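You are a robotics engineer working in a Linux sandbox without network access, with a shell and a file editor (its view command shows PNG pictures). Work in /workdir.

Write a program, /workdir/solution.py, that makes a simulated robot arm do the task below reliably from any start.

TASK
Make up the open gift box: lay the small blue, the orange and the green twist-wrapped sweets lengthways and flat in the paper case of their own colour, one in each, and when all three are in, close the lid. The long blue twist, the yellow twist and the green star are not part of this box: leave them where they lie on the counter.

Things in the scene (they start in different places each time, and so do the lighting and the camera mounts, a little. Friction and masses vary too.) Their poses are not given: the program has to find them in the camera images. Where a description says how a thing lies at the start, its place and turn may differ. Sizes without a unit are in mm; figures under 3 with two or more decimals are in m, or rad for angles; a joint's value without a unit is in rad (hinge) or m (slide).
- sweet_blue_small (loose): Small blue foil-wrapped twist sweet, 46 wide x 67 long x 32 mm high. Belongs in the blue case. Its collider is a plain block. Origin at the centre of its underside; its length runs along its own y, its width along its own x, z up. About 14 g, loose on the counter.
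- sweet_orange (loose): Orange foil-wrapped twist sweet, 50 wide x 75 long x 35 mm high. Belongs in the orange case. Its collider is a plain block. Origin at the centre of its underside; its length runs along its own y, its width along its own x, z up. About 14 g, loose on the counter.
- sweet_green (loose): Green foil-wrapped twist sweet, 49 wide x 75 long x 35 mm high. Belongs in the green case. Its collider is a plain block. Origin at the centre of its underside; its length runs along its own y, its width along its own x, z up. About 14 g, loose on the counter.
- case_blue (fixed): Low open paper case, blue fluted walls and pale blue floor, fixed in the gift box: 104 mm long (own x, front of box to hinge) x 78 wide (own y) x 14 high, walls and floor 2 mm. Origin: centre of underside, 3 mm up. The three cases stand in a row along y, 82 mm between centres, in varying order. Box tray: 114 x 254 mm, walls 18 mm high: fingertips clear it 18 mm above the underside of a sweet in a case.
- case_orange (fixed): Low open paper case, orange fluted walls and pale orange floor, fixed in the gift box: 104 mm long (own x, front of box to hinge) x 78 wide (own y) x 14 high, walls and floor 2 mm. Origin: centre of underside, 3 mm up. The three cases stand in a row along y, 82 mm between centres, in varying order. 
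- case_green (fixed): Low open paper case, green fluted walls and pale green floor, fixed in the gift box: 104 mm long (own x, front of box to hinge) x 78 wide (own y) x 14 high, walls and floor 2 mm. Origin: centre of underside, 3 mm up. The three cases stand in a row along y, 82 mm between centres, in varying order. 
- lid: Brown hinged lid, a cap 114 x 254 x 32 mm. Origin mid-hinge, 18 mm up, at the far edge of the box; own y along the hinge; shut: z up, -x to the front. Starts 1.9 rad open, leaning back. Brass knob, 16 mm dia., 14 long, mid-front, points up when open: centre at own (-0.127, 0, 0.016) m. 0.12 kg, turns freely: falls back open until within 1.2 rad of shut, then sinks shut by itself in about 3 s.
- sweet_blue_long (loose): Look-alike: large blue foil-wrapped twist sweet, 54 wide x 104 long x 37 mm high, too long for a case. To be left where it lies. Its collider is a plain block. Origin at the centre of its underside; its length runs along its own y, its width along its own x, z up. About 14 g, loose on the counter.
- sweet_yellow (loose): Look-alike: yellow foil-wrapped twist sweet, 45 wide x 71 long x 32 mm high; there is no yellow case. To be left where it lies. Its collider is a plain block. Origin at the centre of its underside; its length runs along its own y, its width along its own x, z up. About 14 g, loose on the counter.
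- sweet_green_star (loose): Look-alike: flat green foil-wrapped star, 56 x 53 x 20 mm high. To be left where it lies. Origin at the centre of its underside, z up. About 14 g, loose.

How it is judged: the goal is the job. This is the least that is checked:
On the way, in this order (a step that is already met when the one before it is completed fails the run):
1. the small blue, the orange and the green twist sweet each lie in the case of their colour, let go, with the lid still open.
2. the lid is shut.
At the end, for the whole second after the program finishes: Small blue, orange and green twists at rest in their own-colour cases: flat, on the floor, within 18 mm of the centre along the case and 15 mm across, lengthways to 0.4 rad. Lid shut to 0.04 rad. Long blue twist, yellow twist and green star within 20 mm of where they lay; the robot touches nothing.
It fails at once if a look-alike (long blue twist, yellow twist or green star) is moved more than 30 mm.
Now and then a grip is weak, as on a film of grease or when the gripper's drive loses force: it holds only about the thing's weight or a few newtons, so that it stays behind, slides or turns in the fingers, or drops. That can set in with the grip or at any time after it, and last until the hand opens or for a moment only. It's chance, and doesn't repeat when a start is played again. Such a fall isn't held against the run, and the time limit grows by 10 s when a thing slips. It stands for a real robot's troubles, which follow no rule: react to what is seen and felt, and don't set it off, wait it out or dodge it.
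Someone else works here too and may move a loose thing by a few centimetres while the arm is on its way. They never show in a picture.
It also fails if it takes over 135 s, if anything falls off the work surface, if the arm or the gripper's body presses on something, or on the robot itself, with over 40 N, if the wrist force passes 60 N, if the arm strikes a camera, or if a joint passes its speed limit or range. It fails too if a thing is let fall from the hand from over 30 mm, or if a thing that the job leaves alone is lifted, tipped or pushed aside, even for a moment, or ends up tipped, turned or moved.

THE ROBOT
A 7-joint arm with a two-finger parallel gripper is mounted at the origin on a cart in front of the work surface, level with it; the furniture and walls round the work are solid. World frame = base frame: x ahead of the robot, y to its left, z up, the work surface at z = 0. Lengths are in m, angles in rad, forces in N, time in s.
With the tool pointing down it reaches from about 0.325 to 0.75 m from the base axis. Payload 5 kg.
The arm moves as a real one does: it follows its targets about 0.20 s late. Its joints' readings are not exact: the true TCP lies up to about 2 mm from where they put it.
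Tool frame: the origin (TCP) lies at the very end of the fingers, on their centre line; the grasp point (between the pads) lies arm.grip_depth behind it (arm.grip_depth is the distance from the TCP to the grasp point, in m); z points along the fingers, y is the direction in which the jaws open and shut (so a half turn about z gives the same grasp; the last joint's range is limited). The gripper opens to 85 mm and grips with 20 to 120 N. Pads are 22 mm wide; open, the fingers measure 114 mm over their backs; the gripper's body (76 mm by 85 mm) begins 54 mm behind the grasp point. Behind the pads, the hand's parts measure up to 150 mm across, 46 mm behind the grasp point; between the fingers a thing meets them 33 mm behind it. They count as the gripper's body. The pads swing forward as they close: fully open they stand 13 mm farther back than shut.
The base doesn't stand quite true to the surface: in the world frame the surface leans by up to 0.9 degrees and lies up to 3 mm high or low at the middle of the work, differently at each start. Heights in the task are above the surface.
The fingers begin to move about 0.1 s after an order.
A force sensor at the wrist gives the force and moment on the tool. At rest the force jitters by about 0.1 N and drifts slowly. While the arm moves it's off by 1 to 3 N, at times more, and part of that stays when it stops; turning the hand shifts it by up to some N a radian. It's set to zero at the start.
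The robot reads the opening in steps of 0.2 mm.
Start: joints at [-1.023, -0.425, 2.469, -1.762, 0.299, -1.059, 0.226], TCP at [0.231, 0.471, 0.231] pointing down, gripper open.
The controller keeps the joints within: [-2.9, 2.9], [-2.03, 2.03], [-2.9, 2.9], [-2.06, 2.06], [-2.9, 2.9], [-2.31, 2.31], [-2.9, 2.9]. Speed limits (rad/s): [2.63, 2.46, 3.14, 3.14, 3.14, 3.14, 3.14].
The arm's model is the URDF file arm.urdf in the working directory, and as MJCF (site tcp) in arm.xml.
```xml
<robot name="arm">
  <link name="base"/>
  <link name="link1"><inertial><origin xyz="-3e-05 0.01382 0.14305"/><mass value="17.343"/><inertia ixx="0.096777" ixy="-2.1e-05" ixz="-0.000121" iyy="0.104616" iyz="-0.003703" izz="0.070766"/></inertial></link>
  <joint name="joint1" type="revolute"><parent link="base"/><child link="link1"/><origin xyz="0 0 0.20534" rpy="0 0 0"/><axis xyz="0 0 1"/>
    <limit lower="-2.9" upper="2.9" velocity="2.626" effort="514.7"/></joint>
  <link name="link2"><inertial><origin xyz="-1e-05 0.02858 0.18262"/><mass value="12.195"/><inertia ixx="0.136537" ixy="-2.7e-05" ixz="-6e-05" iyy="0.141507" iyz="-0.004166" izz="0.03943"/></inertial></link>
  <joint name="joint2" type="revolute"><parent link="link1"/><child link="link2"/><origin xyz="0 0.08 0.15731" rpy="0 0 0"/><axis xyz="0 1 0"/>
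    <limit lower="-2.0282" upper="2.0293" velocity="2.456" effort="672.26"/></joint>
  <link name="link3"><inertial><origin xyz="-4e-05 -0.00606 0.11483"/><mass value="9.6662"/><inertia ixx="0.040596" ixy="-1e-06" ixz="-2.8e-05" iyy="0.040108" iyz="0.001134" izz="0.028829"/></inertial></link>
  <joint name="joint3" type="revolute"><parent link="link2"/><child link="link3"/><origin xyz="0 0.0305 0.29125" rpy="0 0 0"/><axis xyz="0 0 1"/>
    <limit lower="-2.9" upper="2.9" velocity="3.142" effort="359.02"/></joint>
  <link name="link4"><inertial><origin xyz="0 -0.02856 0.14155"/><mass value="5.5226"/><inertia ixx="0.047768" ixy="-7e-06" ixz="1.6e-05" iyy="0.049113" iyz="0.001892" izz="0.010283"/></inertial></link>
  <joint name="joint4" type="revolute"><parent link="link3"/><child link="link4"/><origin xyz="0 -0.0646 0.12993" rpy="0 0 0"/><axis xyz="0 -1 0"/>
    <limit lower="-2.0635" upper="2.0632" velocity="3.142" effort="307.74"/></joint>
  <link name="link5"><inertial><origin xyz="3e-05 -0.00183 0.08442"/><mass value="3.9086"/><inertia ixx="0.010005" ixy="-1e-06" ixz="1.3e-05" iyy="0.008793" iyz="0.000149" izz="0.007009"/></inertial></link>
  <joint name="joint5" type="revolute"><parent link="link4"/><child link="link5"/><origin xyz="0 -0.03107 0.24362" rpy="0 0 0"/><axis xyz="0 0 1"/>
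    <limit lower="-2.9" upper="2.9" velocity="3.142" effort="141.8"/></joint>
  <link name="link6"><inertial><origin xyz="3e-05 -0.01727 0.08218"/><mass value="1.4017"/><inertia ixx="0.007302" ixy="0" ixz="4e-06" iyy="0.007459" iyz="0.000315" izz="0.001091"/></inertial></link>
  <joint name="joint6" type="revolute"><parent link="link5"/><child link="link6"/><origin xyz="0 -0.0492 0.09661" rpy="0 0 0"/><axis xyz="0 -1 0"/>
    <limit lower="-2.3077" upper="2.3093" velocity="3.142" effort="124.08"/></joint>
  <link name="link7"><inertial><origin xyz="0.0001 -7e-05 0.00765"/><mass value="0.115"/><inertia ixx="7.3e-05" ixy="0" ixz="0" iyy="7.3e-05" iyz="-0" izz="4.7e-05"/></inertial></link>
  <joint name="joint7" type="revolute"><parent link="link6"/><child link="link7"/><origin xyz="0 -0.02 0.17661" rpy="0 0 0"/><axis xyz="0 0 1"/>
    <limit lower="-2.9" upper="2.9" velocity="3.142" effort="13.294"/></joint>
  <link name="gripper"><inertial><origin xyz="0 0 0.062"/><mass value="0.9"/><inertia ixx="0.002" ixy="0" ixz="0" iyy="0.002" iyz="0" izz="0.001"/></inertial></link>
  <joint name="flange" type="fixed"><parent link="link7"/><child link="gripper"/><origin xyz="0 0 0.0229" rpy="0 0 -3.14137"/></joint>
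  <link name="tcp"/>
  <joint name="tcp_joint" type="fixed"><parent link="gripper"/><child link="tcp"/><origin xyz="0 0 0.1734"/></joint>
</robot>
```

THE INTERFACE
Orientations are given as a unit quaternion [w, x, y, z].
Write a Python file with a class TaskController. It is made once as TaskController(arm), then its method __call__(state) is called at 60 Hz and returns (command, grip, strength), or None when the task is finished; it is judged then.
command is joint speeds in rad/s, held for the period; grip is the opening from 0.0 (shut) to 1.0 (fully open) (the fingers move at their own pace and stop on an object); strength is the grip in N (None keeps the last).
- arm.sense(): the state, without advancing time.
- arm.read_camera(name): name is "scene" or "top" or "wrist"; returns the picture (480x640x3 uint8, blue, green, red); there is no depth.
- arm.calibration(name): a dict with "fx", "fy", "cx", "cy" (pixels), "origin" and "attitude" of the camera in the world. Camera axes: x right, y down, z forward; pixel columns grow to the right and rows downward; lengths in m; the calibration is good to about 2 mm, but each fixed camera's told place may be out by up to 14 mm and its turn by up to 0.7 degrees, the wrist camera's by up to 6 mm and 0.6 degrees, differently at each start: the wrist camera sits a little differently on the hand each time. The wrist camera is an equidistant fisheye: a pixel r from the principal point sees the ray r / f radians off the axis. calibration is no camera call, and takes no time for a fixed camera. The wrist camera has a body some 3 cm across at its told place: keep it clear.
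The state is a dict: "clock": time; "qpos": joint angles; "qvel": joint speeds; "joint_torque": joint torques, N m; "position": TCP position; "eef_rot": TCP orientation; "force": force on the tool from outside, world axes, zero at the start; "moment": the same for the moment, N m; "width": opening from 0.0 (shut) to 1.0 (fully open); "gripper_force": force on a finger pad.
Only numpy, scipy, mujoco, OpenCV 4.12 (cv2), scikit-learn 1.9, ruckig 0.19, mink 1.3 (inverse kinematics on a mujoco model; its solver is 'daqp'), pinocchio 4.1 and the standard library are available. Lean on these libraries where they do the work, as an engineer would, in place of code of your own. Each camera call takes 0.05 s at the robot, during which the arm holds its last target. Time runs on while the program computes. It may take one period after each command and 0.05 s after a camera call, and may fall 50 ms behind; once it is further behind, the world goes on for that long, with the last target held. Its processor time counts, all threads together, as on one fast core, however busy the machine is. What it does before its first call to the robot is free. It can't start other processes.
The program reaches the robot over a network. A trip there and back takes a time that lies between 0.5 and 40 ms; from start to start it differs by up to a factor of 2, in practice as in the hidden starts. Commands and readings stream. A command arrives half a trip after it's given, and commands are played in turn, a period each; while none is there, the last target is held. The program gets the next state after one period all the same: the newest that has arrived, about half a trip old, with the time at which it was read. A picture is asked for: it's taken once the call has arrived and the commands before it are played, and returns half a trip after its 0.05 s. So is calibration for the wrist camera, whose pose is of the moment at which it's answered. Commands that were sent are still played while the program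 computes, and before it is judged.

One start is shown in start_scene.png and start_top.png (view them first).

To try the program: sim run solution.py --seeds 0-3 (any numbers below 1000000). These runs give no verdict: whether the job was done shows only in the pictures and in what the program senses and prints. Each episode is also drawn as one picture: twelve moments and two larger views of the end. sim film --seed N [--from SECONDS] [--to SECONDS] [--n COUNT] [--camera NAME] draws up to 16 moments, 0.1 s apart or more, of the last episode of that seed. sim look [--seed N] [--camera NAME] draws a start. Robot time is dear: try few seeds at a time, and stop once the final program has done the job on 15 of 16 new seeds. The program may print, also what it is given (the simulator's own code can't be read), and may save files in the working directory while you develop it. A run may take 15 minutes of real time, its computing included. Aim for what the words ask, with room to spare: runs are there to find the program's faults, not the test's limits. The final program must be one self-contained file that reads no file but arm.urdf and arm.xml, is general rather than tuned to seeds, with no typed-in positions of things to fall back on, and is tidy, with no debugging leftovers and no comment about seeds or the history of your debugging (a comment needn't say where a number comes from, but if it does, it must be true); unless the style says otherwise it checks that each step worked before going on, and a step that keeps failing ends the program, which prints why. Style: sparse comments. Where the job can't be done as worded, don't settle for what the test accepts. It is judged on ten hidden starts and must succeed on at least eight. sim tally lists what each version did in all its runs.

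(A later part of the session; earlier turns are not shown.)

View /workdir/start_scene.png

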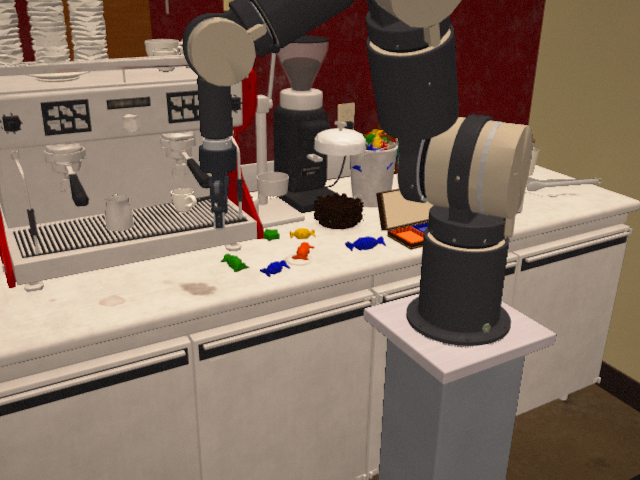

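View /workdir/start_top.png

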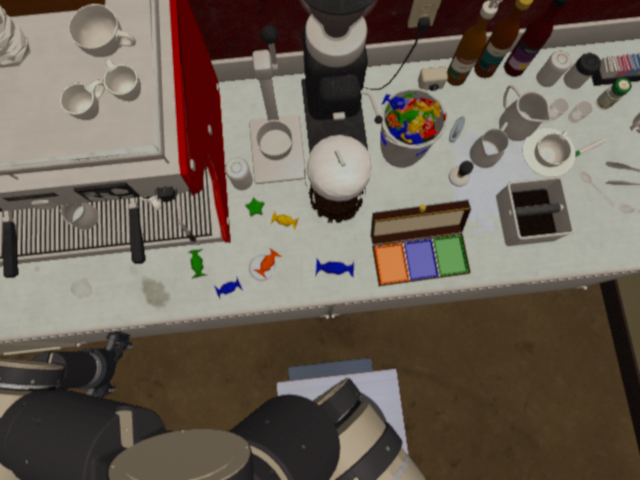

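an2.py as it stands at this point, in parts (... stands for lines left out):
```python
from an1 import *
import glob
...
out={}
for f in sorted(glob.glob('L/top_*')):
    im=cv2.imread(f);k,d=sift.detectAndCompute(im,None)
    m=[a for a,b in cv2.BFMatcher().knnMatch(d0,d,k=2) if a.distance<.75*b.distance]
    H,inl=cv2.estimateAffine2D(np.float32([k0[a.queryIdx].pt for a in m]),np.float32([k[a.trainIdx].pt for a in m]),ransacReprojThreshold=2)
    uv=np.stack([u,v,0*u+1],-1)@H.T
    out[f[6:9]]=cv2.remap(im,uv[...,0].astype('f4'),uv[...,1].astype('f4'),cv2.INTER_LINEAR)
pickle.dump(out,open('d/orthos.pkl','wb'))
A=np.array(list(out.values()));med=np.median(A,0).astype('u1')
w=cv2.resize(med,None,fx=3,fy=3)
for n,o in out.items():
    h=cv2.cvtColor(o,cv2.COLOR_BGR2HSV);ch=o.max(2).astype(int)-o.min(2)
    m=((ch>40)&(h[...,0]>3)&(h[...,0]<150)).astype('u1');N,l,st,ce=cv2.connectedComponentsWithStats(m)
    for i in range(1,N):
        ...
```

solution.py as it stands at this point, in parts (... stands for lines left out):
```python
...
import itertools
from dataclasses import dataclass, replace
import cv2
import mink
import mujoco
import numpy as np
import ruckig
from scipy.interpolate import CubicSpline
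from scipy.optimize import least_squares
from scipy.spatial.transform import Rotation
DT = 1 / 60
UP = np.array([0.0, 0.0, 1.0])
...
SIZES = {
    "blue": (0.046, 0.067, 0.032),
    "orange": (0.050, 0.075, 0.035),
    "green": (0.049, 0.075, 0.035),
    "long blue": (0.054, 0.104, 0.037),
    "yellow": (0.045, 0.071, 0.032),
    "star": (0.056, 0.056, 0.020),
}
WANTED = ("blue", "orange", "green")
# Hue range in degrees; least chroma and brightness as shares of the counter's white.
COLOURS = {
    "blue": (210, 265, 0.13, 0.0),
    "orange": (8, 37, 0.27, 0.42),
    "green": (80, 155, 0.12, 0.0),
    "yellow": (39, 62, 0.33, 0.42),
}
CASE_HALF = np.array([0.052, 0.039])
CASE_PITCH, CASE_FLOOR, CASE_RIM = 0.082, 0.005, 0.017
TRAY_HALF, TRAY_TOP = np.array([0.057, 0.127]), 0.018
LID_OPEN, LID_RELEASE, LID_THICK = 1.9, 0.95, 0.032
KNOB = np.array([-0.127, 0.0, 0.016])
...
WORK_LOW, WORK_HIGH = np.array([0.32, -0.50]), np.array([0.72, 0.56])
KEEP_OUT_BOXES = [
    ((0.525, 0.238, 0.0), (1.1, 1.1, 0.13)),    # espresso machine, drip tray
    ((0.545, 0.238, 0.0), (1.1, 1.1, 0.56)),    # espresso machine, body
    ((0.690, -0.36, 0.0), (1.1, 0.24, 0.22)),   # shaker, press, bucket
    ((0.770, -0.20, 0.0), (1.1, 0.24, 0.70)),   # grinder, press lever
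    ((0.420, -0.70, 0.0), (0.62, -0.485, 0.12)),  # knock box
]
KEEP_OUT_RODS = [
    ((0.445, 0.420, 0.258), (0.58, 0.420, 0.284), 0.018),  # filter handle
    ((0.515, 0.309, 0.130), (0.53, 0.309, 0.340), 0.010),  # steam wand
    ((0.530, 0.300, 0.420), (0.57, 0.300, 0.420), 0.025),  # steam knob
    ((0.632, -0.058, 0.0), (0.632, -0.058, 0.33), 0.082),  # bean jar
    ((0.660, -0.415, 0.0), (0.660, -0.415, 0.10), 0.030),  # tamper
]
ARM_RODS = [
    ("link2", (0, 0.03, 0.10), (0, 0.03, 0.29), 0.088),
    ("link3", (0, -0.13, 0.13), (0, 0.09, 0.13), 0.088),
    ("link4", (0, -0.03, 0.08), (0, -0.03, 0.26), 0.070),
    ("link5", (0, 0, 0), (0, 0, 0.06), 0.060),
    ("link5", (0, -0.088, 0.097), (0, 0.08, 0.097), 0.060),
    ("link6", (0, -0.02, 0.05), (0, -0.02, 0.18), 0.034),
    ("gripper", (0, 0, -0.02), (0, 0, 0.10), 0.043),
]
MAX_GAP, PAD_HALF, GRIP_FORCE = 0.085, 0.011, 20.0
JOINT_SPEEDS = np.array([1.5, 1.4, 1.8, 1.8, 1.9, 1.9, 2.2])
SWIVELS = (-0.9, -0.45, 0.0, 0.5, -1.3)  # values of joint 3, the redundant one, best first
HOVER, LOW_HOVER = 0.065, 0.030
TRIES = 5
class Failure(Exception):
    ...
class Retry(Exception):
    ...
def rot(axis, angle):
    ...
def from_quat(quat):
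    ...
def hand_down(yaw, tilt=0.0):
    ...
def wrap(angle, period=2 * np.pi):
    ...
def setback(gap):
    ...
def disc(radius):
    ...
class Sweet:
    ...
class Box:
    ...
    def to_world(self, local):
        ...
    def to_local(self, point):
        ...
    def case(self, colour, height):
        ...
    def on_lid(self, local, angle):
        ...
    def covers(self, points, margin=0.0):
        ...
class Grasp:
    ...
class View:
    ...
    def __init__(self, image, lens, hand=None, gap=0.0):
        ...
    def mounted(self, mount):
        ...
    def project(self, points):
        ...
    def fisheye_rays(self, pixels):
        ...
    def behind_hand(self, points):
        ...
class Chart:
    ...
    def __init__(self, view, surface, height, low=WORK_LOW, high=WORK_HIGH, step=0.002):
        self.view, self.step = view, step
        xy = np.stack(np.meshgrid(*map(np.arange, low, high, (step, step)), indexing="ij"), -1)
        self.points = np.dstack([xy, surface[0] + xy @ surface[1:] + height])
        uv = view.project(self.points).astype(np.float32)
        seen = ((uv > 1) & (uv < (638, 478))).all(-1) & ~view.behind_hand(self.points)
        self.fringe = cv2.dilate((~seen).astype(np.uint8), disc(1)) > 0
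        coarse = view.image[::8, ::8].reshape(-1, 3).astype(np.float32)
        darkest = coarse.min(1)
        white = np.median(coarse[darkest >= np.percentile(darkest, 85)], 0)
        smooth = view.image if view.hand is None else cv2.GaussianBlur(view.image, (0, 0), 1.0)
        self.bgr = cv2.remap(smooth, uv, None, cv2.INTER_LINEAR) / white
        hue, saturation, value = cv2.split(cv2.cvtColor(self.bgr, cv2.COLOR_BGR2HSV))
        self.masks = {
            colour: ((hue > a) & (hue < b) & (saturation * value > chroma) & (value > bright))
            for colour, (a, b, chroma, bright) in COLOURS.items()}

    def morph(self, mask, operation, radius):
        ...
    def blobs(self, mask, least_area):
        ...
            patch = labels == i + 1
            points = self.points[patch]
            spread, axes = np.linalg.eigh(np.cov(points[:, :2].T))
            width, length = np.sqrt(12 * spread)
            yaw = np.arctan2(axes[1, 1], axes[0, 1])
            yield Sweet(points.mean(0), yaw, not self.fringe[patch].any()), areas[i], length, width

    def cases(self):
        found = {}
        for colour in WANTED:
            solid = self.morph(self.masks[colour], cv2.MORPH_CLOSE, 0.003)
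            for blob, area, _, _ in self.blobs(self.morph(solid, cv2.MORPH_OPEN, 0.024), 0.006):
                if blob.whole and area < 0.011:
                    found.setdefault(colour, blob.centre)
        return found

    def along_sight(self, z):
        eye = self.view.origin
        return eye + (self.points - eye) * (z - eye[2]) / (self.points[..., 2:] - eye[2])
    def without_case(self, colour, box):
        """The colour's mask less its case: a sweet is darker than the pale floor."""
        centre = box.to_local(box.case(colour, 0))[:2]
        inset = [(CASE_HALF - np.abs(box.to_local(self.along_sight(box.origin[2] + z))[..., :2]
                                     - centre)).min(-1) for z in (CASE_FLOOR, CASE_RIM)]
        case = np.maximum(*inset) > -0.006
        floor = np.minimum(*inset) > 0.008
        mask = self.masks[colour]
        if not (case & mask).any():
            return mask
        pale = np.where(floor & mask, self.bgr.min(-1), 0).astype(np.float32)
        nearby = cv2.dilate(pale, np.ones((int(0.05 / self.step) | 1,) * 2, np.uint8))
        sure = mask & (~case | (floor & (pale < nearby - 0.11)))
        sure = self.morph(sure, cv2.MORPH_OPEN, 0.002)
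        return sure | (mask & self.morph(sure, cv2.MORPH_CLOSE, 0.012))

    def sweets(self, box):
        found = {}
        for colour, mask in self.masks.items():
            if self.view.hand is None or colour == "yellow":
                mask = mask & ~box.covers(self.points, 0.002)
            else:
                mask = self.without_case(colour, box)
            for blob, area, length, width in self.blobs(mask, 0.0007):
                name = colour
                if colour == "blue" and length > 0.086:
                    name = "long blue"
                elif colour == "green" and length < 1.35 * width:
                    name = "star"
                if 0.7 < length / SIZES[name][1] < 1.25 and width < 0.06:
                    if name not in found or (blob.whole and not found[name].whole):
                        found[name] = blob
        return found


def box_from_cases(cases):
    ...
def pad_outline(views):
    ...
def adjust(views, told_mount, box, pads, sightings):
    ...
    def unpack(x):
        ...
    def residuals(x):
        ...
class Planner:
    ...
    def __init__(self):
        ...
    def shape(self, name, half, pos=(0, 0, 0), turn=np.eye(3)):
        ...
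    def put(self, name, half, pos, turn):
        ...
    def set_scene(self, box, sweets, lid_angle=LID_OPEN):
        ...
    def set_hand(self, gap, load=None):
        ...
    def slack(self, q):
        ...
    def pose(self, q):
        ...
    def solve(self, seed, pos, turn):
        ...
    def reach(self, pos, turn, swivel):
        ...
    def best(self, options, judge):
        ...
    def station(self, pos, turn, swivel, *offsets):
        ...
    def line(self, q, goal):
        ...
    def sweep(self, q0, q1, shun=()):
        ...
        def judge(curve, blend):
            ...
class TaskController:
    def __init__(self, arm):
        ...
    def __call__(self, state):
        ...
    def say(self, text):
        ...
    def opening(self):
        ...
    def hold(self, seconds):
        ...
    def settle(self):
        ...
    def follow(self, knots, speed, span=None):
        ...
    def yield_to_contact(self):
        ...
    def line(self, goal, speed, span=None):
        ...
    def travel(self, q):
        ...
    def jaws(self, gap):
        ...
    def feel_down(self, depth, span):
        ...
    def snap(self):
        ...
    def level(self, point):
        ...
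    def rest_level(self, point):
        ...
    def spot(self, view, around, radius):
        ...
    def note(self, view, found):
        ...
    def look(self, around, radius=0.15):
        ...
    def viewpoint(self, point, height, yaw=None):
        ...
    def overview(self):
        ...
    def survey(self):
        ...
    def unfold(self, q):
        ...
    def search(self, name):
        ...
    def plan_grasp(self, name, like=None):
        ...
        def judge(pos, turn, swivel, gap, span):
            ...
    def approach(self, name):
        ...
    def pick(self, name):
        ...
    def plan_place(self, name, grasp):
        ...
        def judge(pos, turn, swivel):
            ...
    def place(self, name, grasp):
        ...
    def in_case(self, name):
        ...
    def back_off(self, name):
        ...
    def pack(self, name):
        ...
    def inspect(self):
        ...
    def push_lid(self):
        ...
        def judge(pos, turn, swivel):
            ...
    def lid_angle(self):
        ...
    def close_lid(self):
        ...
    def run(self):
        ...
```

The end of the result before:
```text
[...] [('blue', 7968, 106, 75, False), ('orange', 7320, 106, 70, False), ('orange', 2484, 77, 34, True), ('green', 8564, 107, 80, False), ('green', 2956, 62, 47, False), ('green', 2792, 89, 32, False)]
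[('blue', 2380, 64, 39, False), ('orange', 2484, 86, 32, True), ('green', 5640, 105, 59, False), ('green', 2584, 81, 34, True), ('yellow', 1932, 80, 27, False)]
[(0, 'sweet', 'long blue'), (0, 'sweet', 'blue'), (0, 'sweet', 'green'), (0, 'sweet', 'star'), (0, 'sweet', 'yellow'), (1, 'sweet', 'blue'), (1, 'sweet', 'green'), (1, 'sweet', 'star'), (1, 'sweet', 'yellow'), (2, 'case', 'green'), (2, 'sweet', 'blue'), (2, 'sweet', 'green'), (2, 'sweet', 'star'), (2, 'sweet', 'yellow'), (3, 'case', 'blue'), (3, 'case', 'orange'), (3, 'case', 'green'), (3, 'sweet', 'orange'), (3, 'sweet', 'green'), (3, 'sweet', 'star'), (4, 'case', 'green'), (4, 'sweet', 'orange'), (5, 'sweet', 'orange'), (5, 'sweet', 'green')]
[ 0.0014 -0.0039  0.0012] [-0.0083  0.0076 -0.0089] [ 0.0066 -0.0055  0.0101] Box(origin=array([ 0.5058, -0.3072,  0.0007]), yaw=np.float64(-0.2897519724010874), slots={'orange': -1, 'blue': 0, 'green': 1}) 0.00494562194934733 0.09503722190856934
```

```bash
cd /workdir; python -c "
import cv2,numpy as np
im=[cv2.imread(f'L/top_{i}.png')[160:320,130:530] for i in (112,130,159,176,177,190)]
cv2.imwrite('m.png',cv2.resize(np.vstack([np.hstack(im[i:i+2]) for i in range(0,6,2)]),None,fx=2,fy=2))"
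```

View /workdir/m.png

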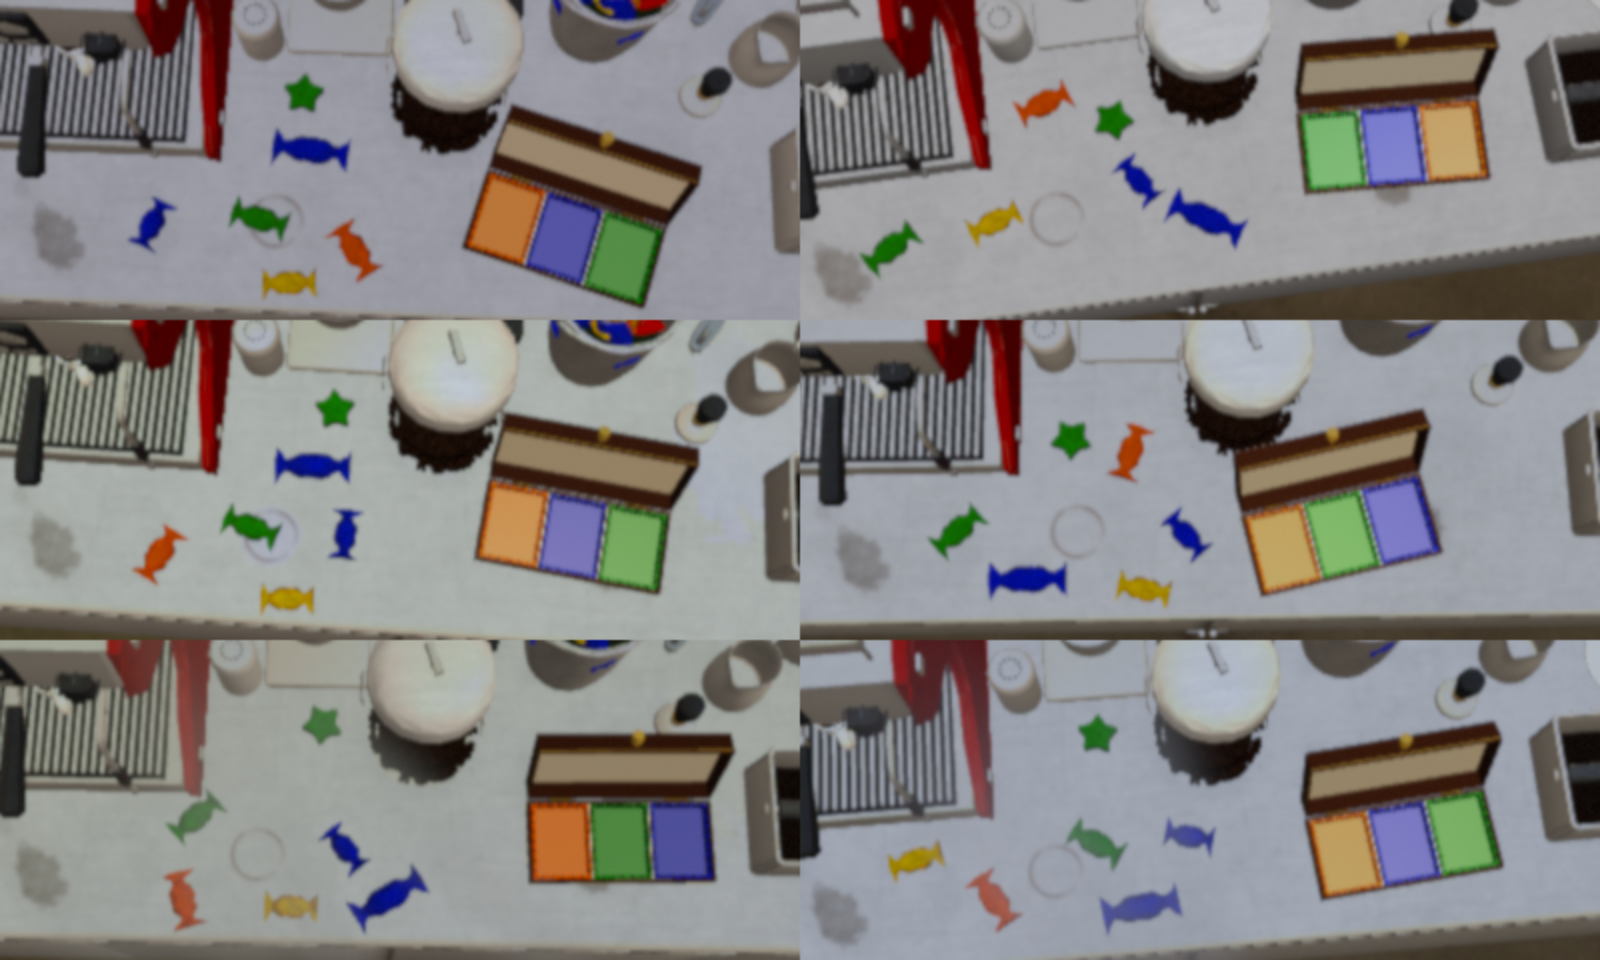

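```bash
cd /workdir; python - <<'E'
s=open('solution.py').read()
def R(a,b):
    global s
    assert s.count(a)==1,a
    s=s.replace(a,b)
R('(8, 37, 0.27, 0.42)','(7, 33, 0.25, 0.42)');R('(39, 62, 0.33, 0.42)','(33, 62, 0.27, 0.42)')
R('''        self.fringe = cv2.dilate((~seen).astype(np.uint8), disc(1)) > 0
''','''        sight = self.points - view.origin
        seen &= np.hypot(sight[..., 0], sight[..., 1]) < -1.15 * sight[..., 2]
        self.fringe = cv2.dilate((~seen).astype(np.uint8), disc(1)) > 0
''')
R('''    def cases(self):
        found = {}
        for colour in WANTED:
            solid = self.morph(self.masks[colour], cv2.MORPH_CLOSE, 0.003)
            for blob, area, _, _ in self.blobs(self.morph(solid, cv2.MORPH_OPEN, 0.024), 0.006):
                if blob.whole and area < 0.011:
''','''    def paper(self, colour):
        """In strong light the pale orange floor looks yellow."""
        return self.masks[colour] | (self.masks["yellow"] & (colour == "orange"))

    def cases(self):
        found = {}
        for colour in WANTED:
            solid = self.morph(self.paper(colour), cv2.MORPH_CLOSE, 0.003)
            solid = self.morph(solid, cv2.MORPH_OPEN, 0.024)
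            for blob, _, length, width in self.blobs(solid, 0.005):
                if blob.whole and np.abs((length, width) - 2 * CASE_HALF).max() < 0.015:
''')
R("np.where(floor & mask, self.bgr","np.where(floor & self.paper(colour), self.bgr")
R('''    def sweets(self, box):
        found = {}
''','''    def behind_lid(self, box):
        turn, hinge = rot("z", box.yaw) @ rot("y", LID_OPEN), box.on_lid([0, 0, LID_THICK], LID_OPEN)
        eye, ray = (self.view.origin - hinge) @ turn, (self.points - self.view.origin) @ turn
        share = -eye[2] / (ray[..., 2:] + 1e-9)
        hit = eye[:2] + share * ray[..., :2] + [TRAY_HALF[0], 0]
        return (share[..., 0] < 1) & (np.abs(hit) < TRAY_HALF + 0.005).all(-1)

    def sweets(self, box):
        found, hidden = {}, self.behind_lid(box)
''')
R("self.blobs(mask, 0.0007):","self.blobs(mask & ~hidden, 0.0007):")
R("for blob, area, length, width in self.blobs(mask &","for blob, _, length, width in self.blobs(mask &")
R("length > 0.086","length > 0.09")
R("length < 1.35 * width","length < 1.45 * width")
open('solution.py','w').write(s)
E
python t1.py
cat > t2.py <<'E'
# offline kinematic dry run of the planner on the registered start pictures
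from solution import *
import pickle,time,sys
from multiprocessing import Pool
np.set_printoptions(precision=3,suppress=True,linewidth=170)
O=pickle.load(open('d/orthos.pkl','rb'))
class FV:
    hand=None;origin=np.array([.3,0,1.3])
    def __init__(s,o): s.image=o
    def project(s,p): return np.stack([(.6-p[...,1])/.002,(.8-p[...,0])/.002],-1)
    def behind_hand(s,p): return np.zeros(p.shape[:-1],bool)
def one(k):
    out=[]
    v=FV(O[k]);ch=Chart(v,np.zeros(3),.017);c=TaskController(None);P=c.planner
    try: c.box=box_from_cases(ch.cases())
    except Exception as e: return k,['nobox'],0
    c.note(v,ch.sweets(c.box));P.model.geom('camera').pos=[.076,.005,-.141]
    c.target=np.array([-1.023, -0.425, 2.469, -1.762, 0.299, -1.059, 0.226]);t0=time.process_time()
    def go(q,gap): P.set_scene(c.box,c.sweets);P.set_hand(gap);P.sweep(c.target,q);c.target=q
    try:
        left = max([sweet.centre[1] for sweet in c.sweets.values()], default=0.0)
        stops = np.linspace([0.46, min(left - 0.05, 0.28), 0], c.box.to_world([-0.02, 0, 0]), 4)
        for i, (point, yaw) in enumerate(zip([*stops, c.box.origin], (-0.3, 0.3, -0.3, 0.3, -1.6))):
            q=c.viewpoint(point,.2,yaw)
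            if i==0:
                sl=min(map(P.slack,np.linspace(c.target,q,25)));c.target=q
                if sl<.02: out.append(f'unfold {sl:.3f}')
            go(q,.085)
    except Retry as e: out.append(f'survey {e}')
    for n in sorted(WANTED,key=lambda n:c.sweets[n].centre[1]):
        s=c.sweets[n];st='grasp'
        try:
            g=c.plan_grasp(n);sl=P.slack(g.q);tilt=np.arccos(-g.rot[2,2].clip(-1,1))
            if tilt>.01 or g.span>.06 or sl<.003: out.append(f'{n} {s.centre[:2]} {wrap(s.yaw,np.pi):.2f} tilt {tilt:.2f} span {g.span} sw {g.q[2]:.2f} gap {g.gap:.3f} slack {sl:.3f}')
            st='go';go(P.solve(g.q,g.pos+HOVER*UP,g.rot),g.gap)
            st='place';q,ins=c.plan_place(n,g);p,R=P.pose(q);a=P.solve(q,p+HOVER*UP,R)
            st='carry';P.sweep(c.target,a,[x.centre for m,x in c.sweets.items() if m!=n]);c.target=a
        except Retry as e: out.append(f'FAIL {st} {n} {s.centre[:2]} {wrap(s.yaw,np.pi):.2f} {e}')
        c.sweets[n]=Sweet(c.box.case(n,.022),c.box.yaw)
    try:
        c.state={'force':np.zeros(3),'qpos':c.target,'width':0}
        for q in c.push_lid(): c.target=q;c.state['qpos']=q
        go(c.viewpoint(c.box.on_lid(KNOB,0),.18),.085)
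    except Retry as e: out.append(f'FAIL lid {e} {c.box}')
    return k,out,time.process_time()-t0
if __name__=='__main__':
    T=[]
    for k,o,t in Pool(4).map(one,list(O)):
        T.append(t)
        for x in o: print(k,f'{t:.1f}',x)
    print(np.median(T),max(T))
E
OMP_NUM_THREADS=1 OPENBLAS_NUM_THREADS=1 python t2.py
```

```text
0.05980214118957519
Box(origin=array([ 0.5105, -0.3085, -0.    ]), yaw=np.float64(-0.29429170147358596), slots={'orange': -1, 'blue': 0, 'green': 1})
[ 0.0021 -0.0021  0.0018] 0.008279800415039062
[('blue', 3964, 116, 36, True), ('blue', 2004, 72, 30, True), ('orange', 2812, 92, 32, False), ('green', 2608, 77, 36, True), ('green', 2320, 52, 45, True), ('yellow', 2020, 75, 29, True)]
[('blue', 4528, 131, 36, False), ('blue', 2308, 67, 36, True), ('green', 6004, 91, 68, False), ('green', 2536, 79, 34, True), ('green', 2332, 52, 45, True), ('yellow', 2164, 75, 31, True)]
[('blue', 6328, 89, 72, False), ('blue', 4704, 136, 36, False), ('blue', 2524, 66, 39, False), ('orange', 4036, 82, 51, False), ('green', 8392, 106, 79, False), ('green', 2620, 85, 32, True), ('green', 2368, 52, 46, True), ('yellow', 2344, 80, 31, True), ('yellow', 1096, 105, 26, False)]
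[('blue', 8364, 107, 78, True), ('orange', 8724, 109, 80, True), ('orange', 2488, 76, 35, True), ('green', 8620, 107, 81, True), ('green', 3052, 94, 33, False), ('green', 2812, 60, 46, False), ('yellow', 760, 31, 26, False)]
[('blue', 7968, 106, 75, False), ('orange', 7324, 106, 70, False), ('orange', 2508, 77, 34, True), ('green', 8564, 107, 80, False), ('green', 2956, 62, 47, False), ('green', 2788, 89, 32, False)]
[('blue', 2380, 64, 39, False), ('orange', 2504, 86, 32, True), ('green', 5640, 105, 59, False), ('green', 2580, 81, 34, True), ('yellow', 2012, 81, 28, False)]
[(0, 'sweet', 'long blue'), (0, 'sweet', 'blue'), (0, 'sweet', 'green'), (0, 'sweet', 'star'), (0, 'sweet', 'yellow'), (1, 'sweet', 'blue'), (1, 'sweet', 'green'), (1, 'sweet', 'star'), (1, 'sweet', 'yellow'), (2, 'case', 'green'), (2, 'sweet', 'green'), (2, 'sweet', 'star'), (2, 'sweet', 'yellow'), (3, 'case', 'blue'), (3, 'case', 'orange'), (3, 'case', 'green'), (3, 'sweet', 'orange'), (4, 'case', 'green'), (4, 'sweet', 'orange'), (5, 'sweet', 'orange'), (5, 'sweet', 'green')]
[ 0.0014 -0.0035  0.0013] [-0.0067  0.0071 -0.007 ] [ 0.0061 -0.0038  0.0113] Box(origin=array([ 0.5063, -0.3076,  0.0007]), yaw=np.float64(-0.2843985444720685), slots={'orange': -1, 'blue': 0, 'green': 1}) 0.005186184637009217 0.09363818168640137
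100 0.5 unfold -0.014
100 0.5 FAIL grasp orange [0.529 0.207] 0.38 there is no room for the hand
100 0.5 green [0.428 0.348] -1.25 tilt 0.15 span 0.049 sw 0.00 gap 0.065 slack 0.007
100 0.5 FAIL lid there is no room behind the lid Box(origin=array([ 0.498, -0.315, -0.   ]), yaw=np.float64(-0.2701491321725219), slots={'orange': -1, 'blue': 0, 'green': 1})
101 0.4 unfold -0.014
101 0.4 blue [0.427 0.294] -1.31 tilt 0.30 span 0.046 sw -0.90 gap 0.062 slack 0.007
101 0.4 orange [0.405 0.389] 0.42 tilt 0.15 span 0.05 sw 0.00 gap 0.066 slack 0.025
101 0.4 FAIL lid there is no room behind the lid Box(origin=array([ 0.49 , -0.263, -0.   ]), yaw=np.float64(0.04776421172662308), slots={'green': -1, 'orange': 0, 'blue': 1})
102 0.7 unfold -0.014
102 0.7 FAIL grasp orange [0.621 0.212] -0.36 there is no room for the hand
102 0.7 green [0.463 0.309] -1.32 tilt 0.45 span 0.075 sw -0.90 gap 0.085 slack 0.025
102 0.7 FAIL place green [0.463 0.309] -1.32 there is no room for the hand at the case
102 0.7 blue [0.399 0.427] 0.62 tilt 0.15 span 0.046 sw -0.90 gap 0.062 slack 0.025
103 0.5 unfold -0.014
103 0.5 orange [0.439 0.375] 1.32 tilt 0.45 span 0.075 sw -0.90 gap 0.085 slack 0.025
103 0.5 FAIL place orange [0.439 0.375] 1.32 there is no room for the hand at the case
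104 0.6 unfold -0.014
104 0.6 FAIL grasp blue [0.499 0.332] 1.07 there is no room for the hand
104 0.6 orange [0.399 0.444] 1.06 tilt 0.30 span 0.05 sw -0.90 gap 0.066 slack 0.025
105 0.4 unfold -0.005
105 0.4 FAIL place blue [0.485 0.168] 0.99 there is no room for the hand at the case
105 0.4 orange [0.458 0.283] -0.87 tilt 0.45 span 0.075 sw -0.90 gap 0.085 slack 0.010
105 0.4 FAIL place orange [0.458 0.283] -0.87 there is no room for the hand at the case
106 0.3 unfold -0.013
106 0.3 blue [0.46  0.031] -0.37 tilt 0.00 span 0.067 sw -0.90 gap 0.083 slack 0.023
106 0.3 FAIL place green [0.449 0.129] 1.39 there is no room for the hand at the case
106 0.3 FAIL lid there is no room behind the lid Box(origin=array([ 0.498, -0.351, -0.   ]), yaw=np.float64(-0.03167066998457963), slots={'green': -1, 'blue': 0, 'orange': 1})
107 0.5 unfold -0.014
107 0.5 orange [0.476 0.208] -0.07 tilt 0.30 span 0.05 sw -0.90 gap 0.066 slack 0.008
107 0.5 FAIL grasp green [0.488 0.446] 1.21 there is no room for the hand
108 0.3 unfold -0.014
108 0.3 FAIL carry green [0.533 0.094] -0.06 no clear way was found
109 0.6 unfold -0.014
109 0.6 FAIL grasp orange [0.492 0.335] 1.41 there is no room for the hand
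110 0.5 unfold -0.004
110 0.5 orange [0.583 0.154] -1.11 tilt 0.30 span 0.05 sw 0.00 gap 0.066 slack 0.005
111 0.5 unfold -0.014
111 0.5 green [0.47  0.288] 0.39 tilt 0.30 span 0.049 sw -0.90 gap 0.065 slack 0.013
111 0.5 orange [0.439 0.444] 1.40 tilt 0.45 span 0.075 sw -0.90 gap 0.085 slack 0.025
111 0.5 FAIL place orange [0.439 0.444] 1.40 there is no room for the hand at the case
112 0.2 unfold -0.014
113 0.4 unfold -0.014
113 0.4 FAIL place orange [ 0.44  -0.078] -0.78 there is no room for the hand at the case
113 0.4 blue [0.504 0.204] -0.89 tilt 0.45 span 0.067 sw -0.90 gap 0.083 slack 0.010
113 0.4 FAIL place blue [0.504 0.204] -0.89 there is no room for the hand at the case
114 0.5 unfold -0.014
114 0.5 orange [0.504 0.048] 0.68 tilt 0.30 span 0.05 sw -0.90 gap 0.066 slack 0.006
114 0.5 FAIL grasp green [0.486 0.323] 1.30 there is no room for the hand
115 0.4 unfold -0.014
115 0.4 green [0.535 0.128] -0.76 tilt 0.15 span 0.049 sw 0.00 gap 0.065 slack 0.012
115 0.4 blue [0.482 0.28 ] 0.31 tilt 0.45 span 0.046 sw -1.30 gap 0.062 slack -0.010
115 0.4 FAIL lid there is no room behind the lid Box(origin=array([ 0.478, -0.24 , -0.   ]), yaw=np.float64(0.1783952854286493), slots={'green': -1, 'orange': 0, 'blue': 1})
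116 0.6 unfold -0.014
116 0.6 blue [0.511 0.164] -0.54 tilt 0.30 span 0.067 sw -0.90 gap 0.083 slack 0.016
116 0.6 FAIL grasp green [0.502 0.29 ] -1.42 there is no room for the hand
117 0.2 unfold -0.014
117 0.2 green [0.408 0.424] 0.53 tilt 0.30 span 0.049 sw -0.90 gap 0.065 slack 0.025
118 0.6 unfold -0.014
118 0.6 FAIL grasp orange [0.598 0.209] -0.64 there is no room for the hand
118 0.6 green [0.389 0.399] -1.37 tilt 0.30 span 0.049 sw -0.90 gap 0.065 slack 0.025
119 0.2 unfold -0.014
119 0.2 green [0.404 0.453] -0.78 tilt 0.15 span 0.049 sw -0.90 gap 0.065 slack 0.025
120 0.5 unfold -0.014
120 0.5 orange [0.458 0.311] -0.33 tilt 0.30 span 0.05 sw -0.90 gap 0.066 slack 0.021
120 0.5 blue [0.433 0.423] -1.42 tilt 0.45 span 0.046 sw -0.00 gap 0.062 slack -0.010
121 0.3 unfold -0.014
121 0.3 blue [0.56  0.097] 0.21 tilt 0.15 span 0.046 sw -0.00 gap 0.062 slack 0.008
122 0.4 unfold -0.004
122 0.4 blue [0.507 0.221] 0.91 tilt 0.45 span 0.046 sw -0.90 gap 0.062 slack 0.004
122 0.4 FAIL lid there is no room behind the lid Box(origin=array([ 0.512, -0.294, -0.   ]), yaw=np.float64(-0.1830462622979033), slots={'green': -1, 'orange': 0, 'blue': 1})
123 0.5 unfold -0.014
123 0.5 green [0.608 0.131] 1.21 tilt 0.45 span 0.075 sw -0.45 gap 0.085 slack 0.007
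123 0.5 FAIL place green [0.608 0.131] 1.21 there is no room for the hand at the case
123 0.5 blue [0.383 0.43 ] 1.42 tilt 0.15 span 0.046 sw -0.90 gap 0.062 slack 0.022
124 0.4 unfold -0.014
124 0.4 orange [0.468 0.199] -0.91 tilt 0.15 span 0.075 sw -0.45 gap 0.085 slack 0.017
124 0.4 FAIL place orange [0.468 0.199] -0.91 there is no room for the hand at the case
124 0.4 FAIL lid there is no room behind the lid Box(origin=array([ 0.483, -0.232, -0.   ]), yaw=np.float64(0.1415844368272193), slots={'orange': -1, 'green': 0, 'blue': 1})
125 0.6 unfold -0.009
125 0.6 FAIL grasp orange [0.6   0.086] 0.66 there is no room for the hand
125 0.6 blue [0.546 0.185] 1.34 tilt 0.45 span 0.046 sw 0.50 gap 0.062 slack 0.011
125 0.6 FAIL lid there is no room behind the lid Box(origin=array([ 0.506, -0.278, -0.   ]), yaw=np.float64(-0.21591732776933062), slots={'green': -1, 'orange': 0, 'blue': 1})
126 0.4 unfold -0.014
126 0.4 orange [ 0.472 -0.036] 0.71 tilt 0.00 span 0.075 sw -0.45 gap 0.085 slack 0.014
126 0.4 FAIL place orange [ 0.472 -0.036] 0.71 there is no room for the hand at the case
127 0.5 unfold -0.005
127 0.5 FAIL place green [ 0.463 -0.003] 0.20 there is no room for the hand at the case
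127 0.5 orange [0.531 0.17 ] 0.23 tilt 0.30 span 0.075 sw -0.90 gap 0.085 slack 0.003
127 0.5 FAIL place orange [0.531 0.17 ] 0.23 there is no room for the hand at the case
128 0.2 unfold -0.014
128 0.2 orange [0.405 0.372] 0.15 tilt 0.15 span 0.05 sw -0.45 gap 0.066 slack 0.025
129 0.2 unfold -0.014
129 0.2 FAIL place blue [0.448 0.031] 0.05 there is no room for the hand at the case
130 0.7 unfold -0.014
130 0.7 FAIL grasp orange [0.625 0.168] -1.28 there is no room for the hand
130 0.7 green [0.453 0.399] -1.04 tilt 0.45 span 0.075 sw -0.90 gap 0.085 slack 0.022
130 0.7 FAIL place green [0.453 0.399] -1.04 there is no room for the hand at the case
130 0.7 FAIL lid there is no room behind the lid Box(origin=array([ 0.495, -0.304, -0.   ]), yaw=np.float64(-0.050032699908897194), slots={'orange': -1, 'blue': 0, 'green': 1})
131 0.2 unfold -0.014
131 0.2 orange [0.405 0.407] 0.46 tilt 0.15 span 0.05 sw 0.00 gap 0.066 slack 0.025
132 0.4 unfold -0.014
132 0.4 green [0.568 0.16 ] 1.11 tilt 0.30 span 0.049 sw -0.90 gap 0.065 slack 0.009
132 0.4 blue [0.4   0.449] 1.19 tilt 0.30 span 0.046 sw -0.90 gap 0.062 slack 0.025
133 0.5 unfold -0.014
133 0.5 green [0.459 0.298] 0.72 tilt 0.45 span 0.049 sw -0.90 gap 0.065 slack 0.011
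133 0.5 FAIL grasp orange [0.464 0.466] 0.36 there is no room for the hand
133 0.5 FAIL lid there is no room behind the lid Box(origin=array([ 0.493, -0.248, -0.   ]), yaw=np.float64(0.044124835946790696), slots={'orange': -1, 'blue': 0, 'green': 1})
134 0.5 unfold -0.011
134 0.5 blue [0.575 0.16 ] 0.04 tilt 0.30 span 0.067 sw 0.00 gap 0.083 slack 0.007
134 0.5 FAIL lid there is no room behind the lid Box(origin=array([ 0.495, -0.251, -0.   ]), yaw=np.float64(0.14584773547282448), slots={'blue': -1, 'green': 0, 'orange': 1})
135 0.5 unfold -0.014
135 0.5 FAIL grasp orange [0.633 0.148] 1.28 there is no room for the hand
136 0.5 unfold -0.014
136 0.5 FAIL grasp green [0.519 0.212] -0.84 there is no room for the hand
137 0.3 unfold -0.014
137 0.3 blue [0.575 0.114] 1.16 tilt 0.15 span 0.046 sw 0.00 gap 0.062 slack 0.007
137 0.3 FAIL lid there is no room behind the lid Box(origin=array([ 0.486, -0.267, -0.   ]), yaw=np.float64(0.06654213832944846), slots={'green': -1, 'orange': 0, 'blue': 1})
138 0.5 unfold -0.014
138 0.5 green [0.544 0.157] -0.78 tilt 0.15 span 0.075 sw 0.50 gap 0.085 slack 0.013
138 0.5 FAIL go green [0.544 0.157] -0.78 no clear way was found
139 0.4 unfold -0.011
139 0.4 orange [0.49  0.005] 0.90 tilt 0.00 span 0.075 sw -0.45 gap 0.085 slack 0.010
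139 0.4 FAIL place orange [0.49  0.005] 0.90 there is no room for the hand at the case
140 0.5 unfold -0.013
140 0.5 green [0.546 0.132] 0.03 tilt 0.15 span 0.049 sw 0.00 gap 0.065 slack 0.025
140 0.5 blue [0.492 0.232] 1.07 tilt 0.45 span 0.046 sw -0.45 gap 0.062 slack -0.001
141 0.6 unfold -0.012
141 0.6 blue [0.638 0.13 ] 1.33 tilt 0.45 span 0.067 sw 0.00 gap 0.077 slack 0.009
141 0.6 FAIL place blue [0.638 0.13 ] 1.33 there is no room for the hand at the case
142 0.3 unfold -0.014
142 0.3 green [0.458 0.239] -0.29 tilt 0.15 span 0.049 sw -0.45 gap 0.065 slack 0.008
143 0.3 unfold -0.014
143 0.3 green [0.423 0.44 ] -0.67 tilt 0.30 span 0.049 sw -0.90 gap 0.065 slack 0.025
144 0.5 unfold -0.014
144 0.5 FAIL grasp orange [0.491 0.361] 0.73 there is no room for the hand
144 0.5 FAIL lid there is no room behind the lid Box(origin=array([ 0.507, -0.298, -0.   ]), yaw=np.float64(-0.25741418895134843), slots={'green': -1, 'orange': 0, 'blue': 1})
145 0.7 unfold -0.014
145 0.7 FAIL grasp blue [0.615 0.201] -0.78 there is no room for the hand
145 0.7 green [0.474 0.217] 0.59 tilt 0.15 span 0.049 sw -0.45 gap 0.065 slack 0.012
145 0.7 orange [0.463 0.34 ] -1.53 tilt 0.15 span 0.075 sw -0.45 gap 0.085 slack 0.011
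145 0.7 FAIL place orange [0.463 0.34 ] -1.53 there is no room for the hand at the case
145 0.7 FAIL lid there is no room behind the lid Box(origin=array([ 0.522, -0.316, -0.   ]), yaw=np.float64(-0.18782418872530862), slots={'green': -1, 'blue': 0, 'orange': 1})
146 0.7 unfold -0.014
146 0.7 FAIL grasp blue [ 0.647 -0.465] -0.92 there is no room for the hand
146 0.7 orange [0.43  0.434] -0.29 tilt 0.30 span 0.05 sw -0.90 gap 0.066 slack 0.025
147 0.7 unfold -0.014
147 0.7 green [0.527 0.106] 1.17 tilt 0.15 span 0.049 sw -0.90 gap 0.065 slack 0.015
147 0.7 FAIL grasp orange [0.614 0.205] 0.02 there is no room for the hand
147 0.7 FAIL grasp blue [0.483 0.269] 0.81 there is no room for the hand
147 0.7 FAIL lid there is no room behind the lid Box(origin=array([ 0.494, -0.228, -0.   ]), yaw=np.float64(0.029597158850614903), slots={'orange': -1, 'green': 0, 'blue': 1})
148 0.6 unfold -0.014
148 0.6 FAIL grasp orange [0.491 0.257] -0.54 there is no room for the hand
148 0.6 blue [0.416 0.425] 0.23 tilt 0.30 span 0.046 sw -0.45 gap 0.062 slack 0.025
149 0.3 unfold -0.004
150 0.3 unfold -0.014
150 0.3 green [0.406 0.38 ] -1.12 tilt 0.30 span 0.049 sw -0.90 gap 0.065 slack 0.025
151 0.4 unfold -0.003
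151 0.4 green [0.556 0.157] -0.51 tilt 0.30 span 0.075 sw -0.90 gap 0.085 slack 0.012
151 0.4 FAIL place green [0.556 0.157] -0.51 there is no room for the hand at the case
152 0.3 unfold -0.003
152 0.3 orange [0.484 0.037] -0.78 tilt 0.15 span 0.05 sw -0.90 gap 0.066 slack 0.009
152 0.3 FAIL place green [0.515 0.126] -0.40 there is no room for the hand at the case
152 0.3 blue [0.452 0.23 ] -0.52 tilt 0.00 span 0.046 sw -0.45 gap 0.056 slack -0.010
153 0.4 unfold -0.014
153 0.4 green [0.543 0.189] 1.11 tilt 0.45 span 0.049 sw -0.90 gap 0.065 slack 0.010
153 0.4 blue [0.451 0.223] -1.31 tilt 0.00 span 0.067 sw -0.00 gap 0.083 slack 0.023
153 0.4 orange [0.407 0.378] 1.41 tilt 0.15 span 0.05 sw -0.90 gap 0.066 slack 0.025
153 0.4 FAIL lid there is no room behind the lid Box(origin=array([ 0.491, -0.245, -0.   ]), yaw=np.float64(0.20404892015815698), slots={'green': -1, 'orange': 0, 'blue': 1})
154 0.7 unfold -0.014
154 0.7 FAIL grasp orange [0.586 0.179] 0.39 there is no room for the hand
154 0.7 FAIL grasp green [0.501 0.337] 1.48 there is no room for the hand
155 0.8 unfold -0.014
155 0.8 green [0.62  0.119] -0.50 tilt 0.45 span 0.049 sw 0.00 gap 0.065 slack 0.015
155 0.8 orange [0.462 0.403] -1.33 tilt 0.45 span 0.075 sw -0.45 gap 0.085 slack 0.025
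155 0.8 FAIL place orange [0.462 0.403] -1.33 there is no room for the hand at the case
156 0.4 unfold -0.014
156 0.4 green [ 0.477 -0.068] 1.03 tilt 0.30 span 0.049 sw -0.90 gap 0.065 slack 0.008
156 0.4 orange [0.444 0.339] 1.57 tilt 0.00 span 0.075 sw -0.45 gap 0.085 slack 0.014
156 0.4 FAIL place orange [0.444 0.339] 1.57 there is no room for the hand at the case
157 0.7 unfold -0.006
157 0.7 orange [ 0.479 -0.002] -1.54 tilt 0.30 span 0.05 sw -0.45 gap 0.066 slack 0.009
157 0.7 FAIL grasp green [0.596 0.194] -0.76 there is no room for the hand
157 0.7 blue [0.457 0.286] 1.00 tilt 0.45 span 0.046 sw -0.90 gap 0.056 slack -0.004
158 0.4 unfold -0.014
158 0.4 blue [0.56  0.105] 1.55 tilt 0.15 span 0.046 sw -0.00 gap 0.062 slack 0.011
158 0.4 orange [0.524 0.191] -0.29 tilt 0.45 span 0.075 sw -0.90 gap 0.085 slack 0.016
158 0.4 FAIL place orange [0.524 0.191] -0.29 there is no room for the hand at the case
158 0.4 FAIL lid there is no room behind the lid Box(origin=array([ 0.491, -0.229, -0.   ]), yaw=np.float64(0.04676141444716197), slots={'blue': -1, 'green': 0, 'orange': 1})
159 0.3 unfold -0.011
159 0.3 green [0.471 0.202] 1.22 tilt 0.15 span 0.049 sw 0.00 gap 0.065 slack 0.016
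160 0.4 unfold -0.014
160 0.4 green [0.426 0.284] -1.44 tilt 0.30 span 0.049 sw 0.50 gap 0.065 slack 0.012
161 0.4 unfold -0.011
161 0.4 orange [0.509 0.215] -1.56 tilt 0.45 span 0.05 sw -0.90 gap 0.066 slack 0.001
162 0.2 unfold -0.014
163 0.7 unfold -0.014
163 0.7 blue [ 0.472 -0.084] 1.52 tilt 0.30 span 0.046 sw 0.00 gap 0.062 slack 0.004
163 0.7 green [0.558 0.084] 0.46 tilt 0.00 span 0.075 sw 0.50 gap 0.085 slack 0.001
163 0.7 FAIL place green [0.558 0.084] 0.46 there is no room for the hand at the case
164 0.2 unfold -0.014
164 0.2 orange [0.399 0.412] 0.21 tilt 0.15 span 0.05 sw -0.45 gap 0.066 slack 0.025
164 0.2 FAIL lid there is no room behind the lid Box(origin=array([ 0.497, -0.287, -0.   ]), yaw=np.float64(-0.20370121935105262), slots={'orange': -1, 'green': 0, 'blue': 1})
165 0.5 unfold -0.014
165 0.5 FAIL grasp green [0.523 0.222] -1.10 there is no room for the hand
166 0.7 unfold -0.014
166 0.7 blue [0.508 0.043] 1.48 tilt 0.15 span 0.046 sw -0.00 gap 0.062 slack 0.009
166 0.7 FAIL grasp green [0.603 0.099] 0.06 there is no room for the hand
166 0.7 orange [0.469 0.323] -0.37 tilt 0.30 span 0.05 sw -0.90 gap 0.066 slack -0.010
167 0.2 unfold -0.014
167 0.2 blue [0.498 0.186] 1.17 tilt 0.15 span 0.046 sw 0.00 gap 0.062 slack 0.014
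167 0.2 FAIL lid there is no room behind the lid Box(origin=array([ 0.508, -0.268, -0.   ]), yaw=np.float64(-0.2311425070029015), slots={'green': -1, 'blue': 0, 'orange': 1})
168 0.3 unfold -0.006
168 0.3 blue [0.501 0.165] 0.62 tilt 0.15 span 0.046 sw 0.00 gap 0.062 slack 0.012
168 0.3 orange [0.463 0.293] 0.21 tilt 0.45 span 0.05 sw -0.90 gap 0.066 slack 0.025
169 0.3 unfold -0.014
169 0.3 green [ 0.473 -0.027] -1.41 tilt 0.30 span 0.049 sw -0.90 gap 0.065 slack 0.007
169 0.3 blue [0.461 0.274] 0.67 tilt 0.15 span 0.046 sw -0.90 gap 0.062 slack 0.004
170 0.6 unfold -0.014
170 0.6 orange [0.442 0.256] -0.81 tilt 0.45 span 0.05 sw -0.90 gap 0.060 slack 0.021
170 0.6 green [0.445 0.395] -0.85 tilt 0.45 span 0.075 sw -0.90 gap 0.085 slack 0.018
170 0.6 FAIL place green [0.445 0.395] -0.85 there is no room for the hand at the case
170 0.6 FAIL lid there is no room behind the lid Box(origin=array([ 0.483, -0.214, -0.   ]), yaw=np.float64(0.261882673278433), slots={'blue': -1, 'green': 0, 'orange': 1})
171 0.6 unfold -0.014
171 0.6 orange [0.522 0.152] -0.86 tilt 0.15 span 0.05 sw 0.00 gap 0.066 slack 0.002
171 0.6 FAIL grasp blue [0.474 0.355] 1.16 there is no room for the hand
172 0.3 unfold -0.006
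172 0.3 blue [0.471 0.21 ] 0.12 tilt 0.15 span 0.046 sw -0.90 gap 0.062 slack 0.007
172 0.3 green [0.408 0.29 ] 0.04 tilt 0.15 span 0.049 sw -0.90 gap 0.065 slack 0.017
173 0.5 unfold -0.014
173 0.5 FAIL grasp green [0.479 0.349] -0.62 there is no room for the hand
174 0.2 unfold -0.014
175 0.6 unfold -0.014
175 0.6 orange [0.48  0.331] 1.56 tilt 0.45 span 0.075 sw -0.45 gap 0.085 slack 0.014
175 0.6 FAIL place orange [0.48  0.331] 1.56 there is no room for the hand at the case
176 0.7 unfold -0.013
176 0.7 orange [0.576 0.092] -0.35 tilt 0.30 span 0.05 sw 0.00 gap 0.066 slack 0.004
176 0.7 FAIL grasp green [0.473 0.329] -0.86 there is no room for the hand
177 0.5 unfold -0.003
177 0.5 FAIL place blue [0.471 0.05 ] 0.63 there is no room for the hand at the case
177 0.5 FAIL grasp green [0.511 0.256] -0.89 there is no room for the hand
178 0.2 unfold -0.014
179 0.6 unfold -0.014
179 0.6 blue [0.549 0.071] 0.10 tilt 0.45 span 0.046 sw -0.90 gap 0.062 slack 0.007
179 0.6 FAIL grasp orange [0.488 0.328] -0.74 there is no room for the hand
180 0.6 unfold -0.014
180 0.6 blue [0.552 0.054] 0.83 tilt 0.15 span 0.067 sw 0.00 gap 0.083 slack 0.012
180 0.6 orange [0.453 0.216] -1.33 tilt 0.00 span 0.075 sw 0.00 gap 0.085 slack 0.016
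180 0.6 FAIL place orange [0.453 0.216] -1.33 there is no room for the hand at the case
181 0.6 unfold -0.014
181 0.6 green [0.492 0.189] -0.89 tilt 0.15 span 0.075 sw 0.00 gap 0.085 slack 0.014
181 0.6 FAIL place green [0.492 0.189] -0.89 there is no room for the hand at the case
181 0.6 blue [0.455 0.313] 1.10 tilt 0.45 span 0.046 sw -0.90 gap 0.062 slack -0.010
182 0.7 unfold -0.014
182 0.7 orange [0.482 0.337] 1.56 tilt 0.45 span 0.075 sw -0.45 gap 0.085 slack 0.018
182 0.7 FAIL place orange [0.482 0.337] 1.56 there is no room for the hand at the case
183 0.5 unfold -0.014
183 0.5 orange [ 0.456 -0.016] -0.56 tilt 0.15 span 0.05 sw -0.90 gap 0.066 slack 0.019
183 0.5 blue [0.536 0.134] 0.26 tilt 0.15 span 0.046 sw 0.50 gap 0.062 slack 0.018
183 0.5 green [0.426 0.437] 1.50 tilt 0.45 span 0.049 sw -0.90 gap 0.065 slack 0.014
184 0.5 unfold -0.008
184 0.5 FAIL grasp green [0.483 0.301] 0.68 there is no room for the hand
185 0.3 unfold -0.013
185 0.3 blue [0.461 0.329] -0.43 tilt 0.45 span 0.046 sw -0.90 gap 0.062 slack 0.009
185 0.3 FAIL place blue [0.461 0.329] -0.43 there is no room for the hand at the case
186 0.6 unfold -0.014
186 0.6 blue [0.464 0.308] 1.52 tilt 0.30 span 0.067 sw -0.45 gap 0.083 slack 0.010
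187 0.5 unfold -0.014
187 0.5 FAIL place orange [0.47  0.105] 1.02 there is no room for the hand at the case
187 0.5 FAIL grasp green [0.536 0.225] 0.18 there is no room for the hand
188 0.3 unfold -0.014
188 0.3 orange [0.471 0.081] 1.35 tilt 0.00 span 0.05 sw -0.90 gap 0.060 slack 0.003
188 0.3 blue [0.46  0.225] 1.26 tilt 0.15 span 0.046 sw 0.00 gap 0.062 slack 0.007
188 0.3 green [0.408 0.404] 1.26 tilt 0.30 span 0.049 sw -0.90 gap 0.065 slack 0.025
189 0.4 unfold -0.011
189 0.4 FAIL place green [0.446 0.165] -0.51 there is no room for the hand at the case
189 0.4 orange [0.475 0.317] -0.54 tilt 0.45 span 0.05 sw -0.45 gap 0.066 slack 0.004
190 0.4 unfold -0.014
190 0.4 blue [ 0.491 -0.021] 1.22 tilt 0.00 span 0.067 sw 0.00 gap 0.083 slack 0.009
191 0.5 unfold -0.014
191 0.5 orange [0.528 0.201] -0.74 tilt 0.45 span 0.075 sw -0.90 gap 0.085 slack 0.007
191 0.5 FAIL place orange [0.528 0.201] -0.74 there is no room for the hand at the case
191 0.5 blue [0.408 0.47 ] 1.32 tilt 0.15 span 0.046 sw -0.90 gap 0.062 slack 0.025
192 0.7 unfold -0.014
192 0.7 orange [0.527 0.056] 0.31 tilt 0.45 span 0.05 sw -0.90 gap 0.066 slack 0.006
192 0.7 blue [0.53  0.168] 0.27 tilt 0.45 span 0.046 sw -0.90 gap 0.062 slack 0.003
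192 0.7 FAIL grasp green [0.48 0.28] -0.79 there is no room for the hand
193 0.4 unfold -0.014
193 0.4 green [0.44  0.337] 1.40 tilt 0.00 span 0.075 sw -0.90 gap 0.085 slack 0.016
193 0.4 FAIL place green [0.44  0.337] 1.40 there is no room for the hand at the case
194 0.3 unfold -0.014
194 0.3 FAIL place green [0.456 0.131] -0.97 there is no room for the hand at the case
194 0.3 orange [0.415 0.431] 1.05 tilt 0.45 span 0.05 sw -0.90 gap 0.066 slack 0.025
195 0.3 unfold -0.013
195 0.3 orange [0.476 0.328] -0.12 tilt 0.45 span 0.05 sw -0.90 gap 0.066 slack 0.012
196 0.6 unfold -0.014
196 0.6 green [0.431 0.469] 0.97 tilt 0.45 span 0.049 sw -0.90 gap 0.065 slack 0.025
196 0.6 FAIL go green [0.431 0.469] 0.97 no clear way was found
196 0.6 FAIL lid there is no room behind the lid Box(origin=array([ 0.487, -0.253, -0.   ]), yaw=np.float64(0.23356692827331113), slots={'blue': -1, 'green': 0, 'orange': 1})
197 0.2 unfold -0.014
197 0.2 FAIL lid there is no room behind the lid Box(origin=array([ 0.489, -0.223, -0.   ]), yaw=np.float64(0.0333132239917189), slots={'orange': -1, 'green': 0, 'blue': 1})
198 0.5 unfold -0.014
198 0.5 FAIL grasp orange [0.466 0.347] -0.99 there is no room for the hand
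199 0.8 unfold -0.014
199 0.8 FAIL grasp green [0.597 0.141] 0.83 there is no room for the hand
199 0.8 FAIL grasp blue [0.478 0.353] -0.75 there is no room for the hand
0.4691016450000005 0.78387238
```

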